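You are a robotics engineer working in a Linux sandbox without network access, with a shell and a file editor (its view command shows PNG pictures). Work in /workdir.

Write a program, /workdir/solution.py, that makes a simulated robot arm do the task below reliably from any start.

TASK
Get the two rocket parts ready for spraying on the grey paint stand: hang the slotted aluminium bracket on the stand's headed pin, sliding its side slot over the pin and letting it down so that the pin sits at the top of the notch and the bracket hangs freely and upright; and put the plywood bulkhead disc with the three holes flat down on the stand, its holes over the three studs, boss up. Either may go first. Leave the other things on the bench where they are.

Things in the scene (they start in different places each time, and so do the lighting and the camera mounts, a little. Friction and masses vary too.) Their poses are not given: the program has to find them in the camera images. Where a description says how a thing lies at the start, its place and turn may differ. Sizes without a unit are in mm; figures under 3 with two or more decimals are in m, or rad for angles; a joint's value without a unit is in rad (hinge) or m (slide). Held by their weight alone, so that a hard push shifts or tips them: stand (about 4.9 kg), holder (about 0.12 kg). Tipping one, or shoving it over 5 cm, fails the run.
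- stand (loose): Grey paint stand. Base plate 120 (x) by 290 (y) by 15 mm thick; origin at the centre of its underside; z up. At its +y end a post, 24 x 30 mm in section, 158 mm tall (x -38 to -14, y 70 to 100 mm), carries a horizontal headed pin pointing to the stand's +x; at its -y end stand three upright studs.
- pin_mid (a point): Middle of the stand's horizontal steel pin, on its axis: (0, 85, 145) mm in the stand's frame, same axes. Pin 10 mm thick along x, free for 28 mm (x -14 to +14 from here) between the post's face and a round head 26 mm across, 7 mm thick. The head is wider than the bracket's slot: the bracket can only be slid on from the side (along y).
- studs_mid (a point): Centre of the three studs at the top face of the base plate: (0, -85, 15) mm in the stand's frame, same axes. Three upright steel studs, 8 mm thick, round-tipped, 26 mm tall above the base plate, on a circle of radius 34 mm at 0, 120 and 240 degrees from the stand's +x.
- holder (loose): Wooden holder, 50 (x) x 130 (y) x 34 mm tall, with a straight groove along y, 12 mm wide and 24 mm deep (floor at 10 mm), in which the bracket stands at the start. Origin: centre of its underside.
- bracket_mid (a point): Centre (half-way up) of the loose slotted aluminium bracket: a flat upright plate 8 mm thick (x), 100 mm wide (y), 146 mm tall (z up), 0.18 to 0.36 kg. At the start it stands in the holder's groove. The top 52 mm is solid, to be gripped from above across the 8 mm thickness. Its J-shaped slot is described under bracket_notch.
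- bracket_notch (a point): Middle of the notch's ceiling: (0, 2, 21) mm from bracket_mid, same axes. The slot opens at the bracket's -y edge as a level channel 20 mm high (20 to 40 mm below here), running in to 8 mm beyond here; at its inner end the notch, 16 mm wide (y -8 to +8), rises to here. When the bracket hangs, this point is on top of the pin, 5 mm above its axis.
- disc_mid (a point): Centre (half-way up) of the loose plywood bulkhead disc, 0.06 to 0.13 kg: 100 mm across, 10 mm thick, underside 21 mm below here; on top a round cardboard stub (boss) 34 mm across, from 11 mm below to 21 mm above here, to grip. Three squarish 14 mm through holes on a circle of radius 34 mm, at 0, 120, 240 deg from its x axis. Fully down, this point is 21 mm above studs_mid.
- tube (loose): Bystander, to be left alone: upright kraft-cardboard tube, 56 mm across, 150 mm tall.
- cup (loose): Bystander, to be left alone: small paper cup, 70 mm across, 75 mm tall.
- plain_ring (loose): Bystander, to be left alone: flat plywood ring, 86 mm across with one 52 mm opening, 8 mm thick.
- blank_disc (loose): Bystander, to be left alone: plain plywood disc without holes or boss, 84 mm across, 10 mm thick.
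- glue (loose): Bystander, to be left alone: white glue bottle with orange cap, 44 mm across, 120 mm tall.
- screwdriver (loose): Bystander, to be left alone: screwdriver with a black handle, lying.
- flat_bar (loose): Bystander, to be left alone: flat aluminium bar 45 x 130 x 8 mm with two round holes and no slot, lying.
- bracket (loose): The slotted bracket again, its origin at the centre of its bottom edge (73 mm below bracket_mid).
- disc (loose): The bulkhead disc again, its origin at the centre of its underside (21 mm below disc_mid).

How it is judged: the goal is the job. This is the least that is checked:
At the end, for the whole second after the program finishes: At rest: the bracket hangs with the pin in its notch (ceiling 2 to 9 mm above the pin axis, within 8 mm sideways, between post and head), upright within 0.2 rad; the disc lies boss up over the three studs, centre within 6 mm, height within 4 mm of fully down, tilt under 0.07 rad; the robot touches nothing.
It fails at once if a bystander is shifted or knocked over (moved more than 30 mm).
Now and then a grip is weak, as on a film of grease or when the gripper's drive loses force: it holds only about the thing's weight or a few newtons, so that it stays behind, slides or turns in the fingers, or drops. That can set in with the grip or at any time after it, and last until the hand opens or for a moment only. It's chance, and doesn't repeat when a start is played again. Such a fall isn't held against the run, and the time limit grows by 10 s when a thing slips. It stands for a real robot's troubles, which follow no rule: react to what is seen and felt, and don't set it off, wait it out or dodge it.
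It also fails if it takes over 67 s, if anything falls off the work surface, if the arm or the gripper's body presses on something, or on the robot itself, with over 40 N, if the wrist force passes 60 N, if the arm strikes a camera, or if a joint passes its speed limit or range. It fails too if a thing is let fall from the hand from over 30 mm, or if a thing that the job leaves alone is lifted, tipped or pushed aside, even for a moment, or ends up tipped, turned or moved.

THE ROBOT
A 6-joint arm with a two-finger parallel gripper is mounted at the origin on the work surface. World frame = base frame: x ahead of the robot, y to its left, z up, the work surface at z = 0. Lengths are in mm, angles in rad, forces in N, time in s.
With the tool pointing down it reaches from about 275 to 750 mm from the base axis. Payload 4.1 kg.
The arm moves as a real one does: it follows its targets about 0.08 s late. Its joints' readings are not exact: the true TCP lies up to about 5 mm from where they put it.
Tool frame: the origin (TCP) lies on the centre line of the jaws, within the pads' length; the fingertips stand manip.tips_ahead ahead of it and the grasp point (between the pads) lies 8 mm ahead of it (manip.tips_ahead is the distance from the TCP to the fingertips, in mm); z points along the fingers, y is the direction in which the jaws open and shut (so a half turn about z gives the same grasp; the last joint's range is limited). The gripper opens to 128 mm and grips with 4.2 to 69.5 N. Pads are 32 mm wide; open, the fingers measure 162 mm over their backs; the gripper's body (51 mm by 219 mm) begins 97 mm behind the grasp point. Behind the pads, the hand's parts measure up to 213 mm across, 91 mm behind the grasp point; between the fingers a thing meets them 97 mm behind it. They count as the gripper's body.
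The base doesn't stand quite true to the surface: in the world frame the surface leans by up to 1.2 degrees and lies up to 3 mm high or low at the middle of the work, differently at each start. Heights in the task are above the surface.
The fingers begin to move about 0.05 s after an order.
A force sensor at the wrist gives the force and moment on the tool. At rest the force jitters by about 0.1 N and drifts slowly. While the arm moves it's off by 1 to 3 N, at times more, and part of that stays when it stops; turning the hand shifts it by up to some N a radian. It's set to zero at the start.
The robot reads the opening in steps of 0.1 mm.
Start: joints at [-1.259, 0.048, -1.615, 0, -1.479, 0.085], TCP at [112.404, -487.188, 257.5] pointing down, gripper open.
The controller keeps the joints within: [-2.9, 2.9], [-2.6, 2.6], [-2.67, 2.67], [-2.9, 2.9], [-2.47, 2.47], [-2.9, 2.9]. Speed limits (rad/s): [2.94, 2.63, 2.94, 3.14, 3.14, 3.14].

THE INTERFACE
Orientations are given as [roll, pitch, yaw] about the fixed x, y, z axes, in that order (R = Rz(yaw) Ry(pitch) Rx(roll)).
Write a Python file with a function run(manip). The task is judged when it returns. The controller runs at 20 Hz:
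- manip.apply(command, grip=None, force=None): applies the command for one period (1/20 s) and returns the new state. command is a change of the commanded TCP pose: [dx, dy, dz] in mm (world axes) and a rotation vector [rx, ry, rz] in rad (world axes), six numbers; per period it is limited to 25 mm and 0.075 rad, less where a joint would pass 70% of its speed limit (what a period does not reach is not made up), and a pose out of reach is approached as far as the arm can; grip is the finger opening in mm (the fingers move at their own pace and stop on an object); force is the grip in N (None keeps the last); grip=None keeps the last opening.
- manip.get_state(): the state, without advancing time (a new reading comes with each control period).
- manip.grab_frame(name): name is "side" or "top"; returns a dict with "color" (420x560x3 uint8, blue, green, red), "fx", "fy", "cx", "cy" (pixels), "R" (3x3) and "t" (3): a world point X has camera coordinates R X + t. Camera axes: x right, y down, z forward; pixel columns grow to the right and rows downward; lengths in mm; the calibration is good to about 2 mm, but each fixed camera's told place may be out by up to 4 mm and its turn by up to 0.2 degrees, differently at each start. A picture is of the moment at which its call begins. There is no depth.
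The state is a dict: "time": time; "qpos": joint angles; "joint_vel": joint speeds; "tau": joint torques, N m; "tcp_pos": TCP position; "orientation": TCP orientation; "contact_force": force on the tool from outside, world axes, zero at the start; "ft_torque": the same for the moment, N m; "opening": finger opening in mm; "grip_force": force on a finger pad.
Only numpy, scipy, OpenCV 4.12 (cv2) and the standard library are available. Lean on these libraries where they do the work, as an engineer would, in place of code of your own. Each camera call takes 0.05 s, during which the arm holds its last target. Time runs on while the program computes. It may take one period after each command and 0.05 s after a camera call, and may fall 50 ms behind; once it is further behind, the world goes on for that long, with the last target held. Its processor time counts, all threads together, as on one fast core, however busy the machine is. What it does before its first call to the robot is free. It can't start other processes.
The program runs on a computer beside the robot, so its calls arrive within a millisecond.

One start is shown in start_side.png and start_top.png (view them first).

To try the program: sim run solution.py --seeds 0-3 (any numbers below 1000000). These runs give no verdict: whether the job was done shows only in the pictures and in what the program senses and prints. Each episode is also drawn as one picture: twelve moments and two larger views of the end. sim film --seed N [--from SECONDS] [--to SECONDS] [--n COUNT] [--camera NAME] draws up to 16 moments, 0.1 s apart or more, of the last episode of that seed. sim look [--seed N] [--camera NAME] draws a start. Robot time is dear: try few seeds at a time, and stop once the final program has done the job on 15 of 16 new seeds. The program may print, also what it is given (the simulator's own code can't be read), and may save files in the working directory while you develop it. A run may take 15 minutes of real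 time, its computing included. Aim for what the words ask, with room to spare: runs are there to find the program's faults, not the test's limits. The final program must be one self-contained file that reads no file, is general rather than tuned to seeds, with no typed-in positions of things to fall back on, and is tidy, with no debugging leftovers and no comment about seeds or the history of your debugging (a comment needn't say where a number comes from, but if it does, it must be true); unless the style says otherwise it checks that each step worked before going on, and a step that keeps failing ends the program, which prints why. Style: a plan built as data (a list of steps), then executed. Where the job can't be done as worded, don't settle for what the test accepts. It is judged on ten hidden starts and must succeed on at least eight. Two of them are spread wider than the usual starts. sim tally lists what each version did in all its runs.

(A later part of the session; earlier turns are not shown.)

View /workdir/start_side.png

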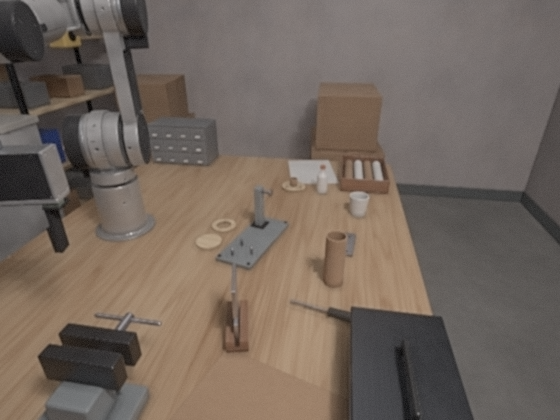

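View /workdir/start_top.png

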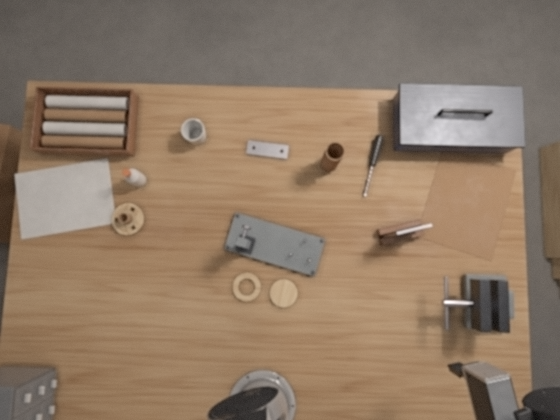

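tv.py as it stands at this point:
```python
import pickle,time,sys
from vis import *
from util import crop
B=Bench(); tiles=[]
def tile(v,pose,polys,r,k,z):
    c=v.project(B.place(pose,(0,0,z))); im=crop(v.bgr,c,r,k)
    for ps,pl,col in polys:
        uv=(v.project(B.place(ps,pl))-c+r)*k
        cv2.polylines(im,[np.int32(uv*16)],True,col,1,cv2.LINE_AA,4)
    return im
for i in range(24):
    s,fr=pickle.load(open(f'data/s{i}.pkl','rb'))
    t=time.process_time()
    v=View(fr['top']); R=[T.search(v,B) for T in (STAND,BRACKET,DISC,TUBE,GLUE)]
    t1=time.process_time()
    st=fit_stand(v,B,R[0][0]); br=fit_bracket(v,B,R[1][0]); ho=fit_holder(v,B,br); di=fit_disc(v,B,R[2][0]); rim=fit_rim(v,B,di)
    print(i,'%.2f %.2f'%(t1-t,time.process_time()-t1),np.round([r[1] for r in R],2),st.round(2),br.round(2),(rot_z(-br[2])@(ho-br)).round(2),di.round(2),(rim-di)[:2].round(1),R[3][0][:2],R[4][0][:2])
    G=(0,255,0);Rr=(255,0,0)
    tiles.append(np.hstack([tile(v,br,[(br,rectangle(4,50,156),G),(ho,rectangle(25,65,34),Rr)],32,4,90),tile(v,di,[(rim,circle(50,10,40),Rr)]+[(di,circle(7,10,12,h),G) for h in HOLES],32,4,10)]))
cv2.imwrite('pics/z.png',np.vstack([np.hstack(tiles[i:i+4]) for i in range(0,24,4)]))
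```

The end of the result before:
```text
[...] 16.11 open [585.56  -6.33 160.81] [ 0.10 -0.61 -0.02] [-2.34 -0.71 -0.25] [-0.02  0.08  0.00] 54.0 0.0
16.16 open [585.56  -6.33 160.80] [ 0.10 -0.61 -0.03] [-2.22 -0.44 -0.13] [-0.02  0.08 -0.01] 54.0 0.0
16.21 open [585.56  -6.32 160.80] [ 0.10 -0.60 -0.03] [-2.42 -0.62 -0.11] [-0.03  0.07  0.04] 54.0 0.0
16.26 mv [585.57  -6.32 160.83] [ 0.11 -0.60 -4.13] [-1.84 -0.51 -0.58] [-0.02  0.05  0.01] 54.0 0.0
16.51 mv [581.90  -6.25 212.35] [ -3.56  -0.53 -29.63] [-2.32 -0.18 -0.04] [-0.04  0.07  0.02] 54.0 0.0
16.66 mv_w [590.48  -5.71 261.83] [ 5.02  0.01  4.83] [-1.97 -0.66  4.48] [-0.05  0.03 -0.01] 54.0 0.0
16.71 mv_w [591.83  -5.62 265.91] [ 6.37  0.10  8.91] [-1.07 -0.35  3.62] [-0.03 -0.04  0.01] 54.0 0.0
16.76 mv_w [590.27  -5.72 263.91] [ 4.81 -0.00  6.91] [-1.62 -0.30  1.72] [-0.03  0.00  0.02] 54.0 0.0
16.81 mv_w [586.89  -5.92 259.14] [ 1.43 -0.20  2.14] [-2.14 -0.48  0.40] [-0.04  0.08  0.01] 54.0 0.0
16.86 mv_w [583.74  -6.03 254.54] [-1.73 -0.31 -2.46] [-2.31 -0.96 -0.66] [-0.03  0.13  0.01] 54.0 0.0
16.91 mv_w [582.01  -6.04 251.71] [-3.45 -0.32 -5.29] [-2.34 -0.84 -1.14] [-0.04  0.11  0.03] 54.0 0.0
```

```bash
cd /workdir; cat > ctl.py <<'E'


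DT = 0.05
UP = np.array([0, 0, 1.0])
TRAVEL = 195.0
GRIP_DEPTH = 36.0
BOSS_TIPS = 17.0


class Trouble(Exception):
    pass


class Slipped(Trouble):
    pass


class Arm:
    def __init__(self, manip):
        self.manip = manip
        self.state = manip.get_state()
        self.forces = [np.array(self.state["contact_force"])]
        self.tilt = np.eye(3)
        self.grip, self.force = None, None
        self.holding = None
        self.resync()

    def resync(self):
        self.rot = Rotation.from_euler("xyz", self.state["orientation"])
        self.target = self.tips
        self.jaw = self.state["orientation"][2] + np.pi / 2

    @property
    def tips(self):
        s = self.state
        return s["tcp_pos"] + Rotation.from_euler("xyz", s["orientation"]).apply(UP * self.manip.tips_ahead)

    @property
    def opening(self):
        return self.state["opening"]

    def felt(self, n=3):
        return np.mean(self.forces[-n:], axis=0)

    def tick(self, target=None, rot=None):
        target = self.target if target is None else target
        rot = self.rot if rot is None else rot
        ahead = UP * self.manip.tips_ahead
        shift = (target - rot.apply(ahead)) - (self.target - self.rot.apply(ahead))
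        self.state = self.manip.apply(np.r_[shift, (rot * self.rot.inv()).as_rotvec()], self.grip, self.force)
        self.target, self.rot = np.array(target), rot
        self.forces.append(np.array(self.state["contact_force"]))
        if self.holding and self.opening < self.holding - 3:
            self.holding = None
            raise Slipped("the part left the fingers")

    def wait(self, seconds):
        for _ in range(round(seconds / DT)):
            self.tick()

    def nearest_jaw(self, jaw, at):
        """The equivalent of `jaw` (half a turn apart) with the least turning that the last joint allows."""
        options = self.jaw + wrap(jaw - self.jaw, np.pi) + np.pi * np.array([0, -1, 1])
        return min(options, key=lambda j: (abs(self.wrist(j, at)) > 2.6, abs(j - self.jaw)))

    @staticmethod
    def wrist(jaw, at):
        return np.arctan2(at[1], at[0]) - (jaw - np.pi / 2)

    def move(self, *points, jaw=None, turn_on=None, speed=440.0, settle=0.15):
        """Smooth, slightly blended legs through `points`; the hand turns to `jaw` on the leg `turn_on`."""
        legs = np.diff([self.target, *points], axis=0)
        jaw = self.jaw if jaw is None else jaw
        rot0 = self.rot
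        goal = Rotation.from_matrix(self.tilt @ rot_z(jaw - np.pi / 2) @ np.diag([1.0, -1, -1]))
        lean = (goal * (Rotation.from_rotvec(self.tilt[:, 2] * (jaw - self.jaw)) * rot0).inv()).as_rotvec()
        length = np.linalg.norm(legs, axis=1)
        span = np.max([1.6 * length / speed, np.sqrt(6.3 * length / 1100), np.sqrt(6.3 * abs(legs[:, 2]) / 800),
                       np.full(len(legs), 0.25)], axis=0)
        k = int(np.argmax(length)) if turn_on is None else turn_on
        a, b = ([self.target, *points][i] for i in (k, k + 1))
        span[k] = max(span[k], 2 * abs(jaw - self.jaw) / 1.45 * .8, 1.6 * abs(self.wrist(jaw, b) - self.wrist(self.jaw, a)) / 1.8)
        start = np.r_[0, np.cumsum(span[:-1] - 0.3 * np.minimum(span[:-1], span[1:]))]
        origin, turn = self.target, jaw - self.jaw
        jaw0 = self.jaw
        for t in np.arange(DT, start[-1] + span[-1] + DT, DT):
            u = ease(np.clip((t - start) / span, 0, 1))
            self.jaw = jaw0 + turn * u[k]
            self.tick(origin + u @ legs, Rotation.from_rotvec(lean * u[k]) * Rotation.from_rotvec(self.tilt[:, 2] * turn * u[k]) * rot0)
        self.wait(settle)

    def push(self, direction, legs, limit=2.5):
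        """Go along `direction` over legs (distance, speed) until something resists; the fingertips' place then."""
        base, gone, v, end = self.felt(), 0.0, 0.0, 0.0
        for distance, speed in legs:
            end += distance
            while gone < end:
                v += np.clip(speed - v, -200 * DT, 200 * DT)
                gone += v * DT
                self.tick(self.target + direction * v * DT)
                if (base - self.forces[-1]) @ direction > limit:
                    touch = self.tips
                    self.tick(self.target + direction * ((touch - self.target) @ direction))
                    return touch
        return None

    def fingers(self, opening, force=None):
        self.grip, self.force = opening, force
        history = []
        for _ in range(40):
            self.tick()
            history.append(self.opening)
            if len(history) > 3 and np.ptp(history[-3:]) < 0.35:
                break
        return self.opening


def ease(u):
    """0 to 1 with a smooth start and stop; peak slope 1.57."""
    s = np.linspace(0, 1, 101)
    v = np.sin(np.pi / 2 * np.clip(np.minimum(s, 1 - s) / 0.36, 0, 1)) ** 2
    d = np.r_[0, np.cumsum(v[1:] + v[:-1])]
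    return np.interp(u, s, d / d[-1])


class Job:
    def __init__(self, manip):
        self.manip, self.arm, self.bench = manip, Arm(manip), Bench()
        self.shift = np.zeros(3)

    def look(self, name="top", n=3):
        view = View([self.manip.grab_frame(name) for _ in range(n)])
        view.t = view.t - view.R @ self.shift
        return view

    def at(self, *local):
        return self.bench.place(self.stand, local)

    def axis(self, *local):
        return self.at(*local) - self.at(0, 0, 0)

    def above(self, p, height=TRAVEL):
        return np.array([p[0], p[1], self.bench.height(p[0], p[1]) + height])

    def survey(self):
        v = self.first = self.look()
        self.stand = fit_stand(v, self.bench, STAND.search(v, self.bench)[0])
        self.bracket = BRACKET.search(v, self.bench)[0]
        self.disc = DISC.search(v, self.bench)[0]
        self.tube = TUBE.search(v, self.bench)[0]
        self.glue = GLUE.search(v, self.bench)[0]

    def pinch(self, side, offset):
        arm = self.arm
        before = arm.felt()
        gap = arm.fingers(0, 4.2)
        if (arm.felt(2) - before) @ side < 4:
            raise Trouble("no pinch")
        face = arm.tips + side * (gap - 0.4) / 2
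        arm.grip = 100
        arm.wait(0.15)
        return face

    def feel_stand(self):
        arm = self.arm
        arm.grip, arm.force = 0, 20
        top = self.at(-26, 85, 158)
        jaw = arm.nearest_jaw(self.stand[2] + np.pi / 2, top)
        arm.move(top + 50 * UP, top + 14 * UP, jaw=jaw)
        touch = [arm.push(-UP, [(30, 15)])]
        self.bench = Bench(touch[0] - 158 * UP)
        arm.grip = 100
        arm.move(self.at(-26, 101, 164), self.at(-26, 101, 140))
        fy = self.pinch(self.axis(0, -1, 0), 0)
        arm.move(self.at(-26, 101, 170), self.at(0, 85, 170), self.at(0, 85, 140), jaw=arm.nearest_jaw(self.stand[2], top), turn_on=1)
        fx = self.pinch(self.axis(-1, 0, 0), 0)
        self.fit_faces(fx, fy)
        arm.move(self.at(0, 85, 172), self.at(0, 0, 172), settle=0)
        arm.grip, arm.force = 0, 20
        for x in (-40, 40):
            arm.move(*([self.at(-40, -15, 24)] if x > 0 else []), self.at(x, -15, 21))
            touch.append(arm.push(-UP, [(14, 12)]))
        n = UP
        for _ in range(3):
            a, b, c = np.array(touch) - np.outer([158, 15, 15], n)
            n = np.cross(b - a, c - a)
            n /= np.linalg.norm(n) * np.sign(n[2])
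        self.bench = Bench(b, n)
        arm.tilt = self.bench.tilt
        v = self.first
        seen = self.stand = fit_stand(v, self.bench, self.stand)
        self.fit_faces(fx, fy)
        self.shift = self.at(0, 0, 0) - self.bench.place(seen, (0, 0, 0))
        v.t = v.t - v.R @ self.shift
        self.bracket = fit_bracket(v, self.bench, BRACKET.search(v, self.bench)[0])
        self.disc = fit_disc(v, self.bench, DISC.search(v, self.bench)[0])
        print("normal", n, "z", b[2], "shift", self.shift)

    def fit_faces(self, fx, fy):
        ex, ey, corner = self.axis(1, 0, 0), self.axis(0, 1, 0), self.at(-38, 70, 145)
        d = ex * ((fx - corner) @ ex) + ey * ((fy - corner) @ ey)
        self.stand = self.stand + [d[0], d[1], 0]

    def pick_disc(self):
        arm = self.arm
        p = lambda z: self.bench.place(self.disc, (0, 0, z))
        self.disc_turn = wrap(self.stand[2] - self.disc[2], 2 * np.pi / 3)
        jaw = self.stand[2] + np.pi / 2 - self.disc_turn
        arm.grip = 60
        arm.move(self.above(arm.target), p(TRAVEL), p(BOSS_TIPS), jaw=arm.nearest_jaw(jaw + np.pi / 2, p(0)), turn_on=1)
        print('open', arm.fingers(0, 10))
        arm.fingers(56)
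        arm.move(p(BOSS_TIPS), jaw=arm.nearest_jaw(jaw, p(0)))
        arm.holding = arm.fingers(0, 40)
        print('open', arm.holding)

    def place_disc(self):
        arm = self.arm
        p = lambda z: self.at(0, -85, z + BOSS_TIPS)
        arm.move(self.above(arm.target), p(TRAVEL - BOSS_TIPS), p(47), jaw=arm.jaw + self.disc_turn, turn_on=1)
        f0 = arm.felt()
        t = arm.push(-self.axis(0, 0, 1), [(14, 12), (14, 30), (10, 10)], 4)
        print("disc stop", t - p(15), arm.felt(1) - f0)
        arm.holding = None
        arm.fingers(56)

    def pick_bracket(self):
        arm = self.arm
        p = lambda z: self.bench.place(self.bracket, (0, 2, z))
        arm.grip = 40
        arm.move(self.above(arm.target), p(TRAVEL), p(156 - GRIP_DEPTH), jaw=arm.nearest_jaw(self.bracket[2], p(0)), turn_on=1)
        arm.fingers(0, 10)
        arm.holding = arm.fingers(0, 65)
        print('open', arm.holding)

    def hang_bracket(self):
        arm = self.arm
        z = 145 + 82 - GRIP_DEPTH
        arm.move(self.above(arm.target, 285), self.at(0, 153, 285), self.at(0, 153, z), jaw=arm.jaw + self.stand[2] - self.bracket[2], turn_on=1)
        t = arm.push(self.axis(0, -1, 0), [(17, 18), (45, 45), (18, 8)], 2)
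        print("slide stop", rot_z(-self.stand[2]) @ (t - self.at(0, 82, z)))
        arm.move(t + self.axis(0, 3, 0))
        t = arm.push(-self.axis(0, 0, 1), [(19, 25), (12, 8)], 2)
        print("hang stop", rot_z(-self.stand[2]) @ (t - self.at(0, 85, z - 25)))
        arm.holding = None
        arm.fingers(40)
        arm.move(self.above(arm.target, 260))

    def retreat(self):
        self.arm.move(np.array([300, -300, 280.]))
        self.look(); self.look('side')


def run(manip):
    job = Job(manip)
    for step in [job.survey, job.feel_stand, job.pick_disc, job.place_disc, job.pick_bracket, job.hang_bracket, job.retreat]:
        step()
        print("%.1f" % job.arm.state["time"], step.__name__)
E
cat > wrap.txt <<'E'

import pickle as _pk, traceback as _tb
_run=run
def run(manip):
    np.set_printoptions(precision=3,suppress=True,linewidth=200)
    log=[];frames=[]
    class M:
        tips_ahead=manip.tips_ahead
        def get_state(s): return manip.get_state()
        def apply(s,c,grip=None,force=None):
            st=manip.apply(c,grip,force); log.append((np.array(c),grip,force,st)); return st
        def grab_frame(s,n):
            f=manip.grab_frame(n); frames.append((n,manip.get_state()['time'],f)); return f
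    try: _run(M())
    except Exception: print(_tb.format_exc())
    key=int(abs(frames[0][2]['t'][0])*1000)
    _pk.dump((log,frames),open(f'/workdir/logs/k{key}.pkl','wb')); print('KEY',key)
E
mkdir -p logs; cat > go.sh <<'E'
#!/bin/bash
cd /workdir; cat $1 wrap.txt > dev.py; sim run dev.py --seeds $2 > last.log
python3 - <<'P'
import re,os
t=open('last.log').read()
for s,k in re.findall(r'seed (\d+):.*?KEY (\d+)',t,re.S):
    if os.path.exists(f'logs/k{k}.pkl'): os.rename(f'logs/k{k}.pkl',f'logs/s{s}.pkl')
P
grep -v -e KEY -e printed: last.log | sed 's/(forces smoothed.*limit)//'
E
chmod +x go.sh; cat vis.py ctl.py > v1.py; time ./go.sh v1.py 0-2
```

```text
seed 0: ran (39.58 s, 0.63 s of it while the program computed)
  peaks : {'wrist_N': 22.93, 'joint_speed': 0.45}
    0.0 survey
    normal [ 0.007 -0.01   1.   ] z -1.2807637126678895 shift [-4.658 -2.088  0.01 ]
    14.1 feel_stand
    open 33.592
    open 32.967999999999996
    20.7 pick_disc
    disc stop [-0.238 -0.253  6.53 ] [ 1.691 -1.234  4.872]
    26.3 place_disc
    open 7.8
    29.7 pick_bracket
    slide stop [ 0.103 49.186  0.34 ]
    hang stop [ 0.662 49.098 25.133]
    36.1 hang_bracket
    37.9 retreat
seed 1: ran (43.02 s, 0.62 s of it while the program computed)
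  peaks : {'wrist_N': 30.33, 'joint_speed': 0.45}
    0.0 survey
    normal [0.021 0.004 1.   ] z -3.2475425965269533 shift [ 3.766 -7.621 -0.049]
    14.4 feel_stand
    open 33.592
    open 32.967999999999996
    21.0 pick_disc
    disc stop [ 0.191 -0.466  5.523] [-5.824  6.073 40.586]
    26.7 place_disc
    open 7.8
    30.3 pick_bracket
    slide stop [ 0.026 -0.438  0.571]
    hang stop [ 0.142 -0.993  2.747]
    39.5 hang_bracket
    41.4 retreat
seed 2: ran (42.88 s, 0.57 s of it while the program computed)
  peaks : {'wrist_N': 27.89, 'joint_speed': 0.45}
    0.0 survey
    normal [ 0.002 -0.012  1.   ] z -3.4156363470616142 shift [-0.706 -2.393 -0.027]
    15.0 feel_stand
    open 33.592
    open 32.967999999999996
    23.1 pick_disc
    disc stop [ 0.722 14.945 26.384] [-0.25   0.115  8.156]
    27.7 place_disc
    open 7.8
    31.2 pick_bracket
    slide stop [-3.583 17.109  0.329]
    hang stop [-6.572 32.413 22.719]
    39.3 hang_bracket
    41.3 retreat
seed 0 drawn, picture: /workdir/pics/film_30_0.png
seed 1 drawn, picture: /workdir/pics/film_30_1.png
seed 2 drawn, picture: /workdir/pics/film_30_2.png
3 run

real	0m34.468s
user	0m0.049s
sys	0m0.020s
```

View /workdir/pics/film_30_1.png

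View /workdir/pics/film_30_2.png

```bash
cd /workdir; cat > plot.py <<'E'
import pickle,sys,numpy as np,cv2
from scipy.spatial.transform import Rotation as Ro
def plot(seed,t0=0,t1=99,W=1500,H=110):
    log,_=pickle.load(open(f'logs/s{seed}.pkl','rb')); S=[l[3] for l in log if t0<=l[3]['time']<=t1]
    t=np.array([s['time'] for s in S]); g=lambda k:np.array([s[k] for s in S]).reshape(len(S),-1)
    rows=[]
    for name,d,lo,hi in [('pos',g('tcp_pos')*[.3,.3,1],-120,320),('F',g('contact_force'),-8,10),('M',g('ft_torque'),-.8,.8),('open/gf',np.c_[g('opening'),g('grip_force')],0,72)]:
        h=H*(2 if name in'FM' else 1); im=np.full((h,W,3),255,'u1'); X=(t-t[0])/(t[-1]-t[0])*(W-1); Y=lambda v:(hi-np.clip(v,lo,hi))/(hi-lo)*(h-1)
        for k in range(int(t[0])+1,int(t[-1])+1):
            x=int((k-t[0])/(t[-1]-t[0])*(W-1)); cv2.line(im,(x,0),(x,h),(225,)*3)
            if name=='pos': cv2.putText(im,str(k),(x,10),0,.35,(0,0,0))
        for v in (np.arange(-8,10,2) if name=='F' else [0]): cv2.line(im,(0,int(Y(v))),(W,int(Y(v))),(225 if v else 150,)*3)
        for j in range(d.shape[1]): cv2.polylines(im,[np.int32(np.c_[X,Y(d[:,j])])],False,[(0,0,255),(0,160,0),(255,0,0)][j])
        cv2.putText(im,f'{seed} {name}',(2,24),0,.5,(0,0,0)); im[-1]=0; rows.append(im)
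    return np.vstack(rows)
cv2.imwrite('pics/z.png',np.vstack([plot(*map(int,a.split(':'))) for a in sys.argv[1:]]))
E
python3 plot.py 0:14 2:14
```

View /workdir/pics/z.png

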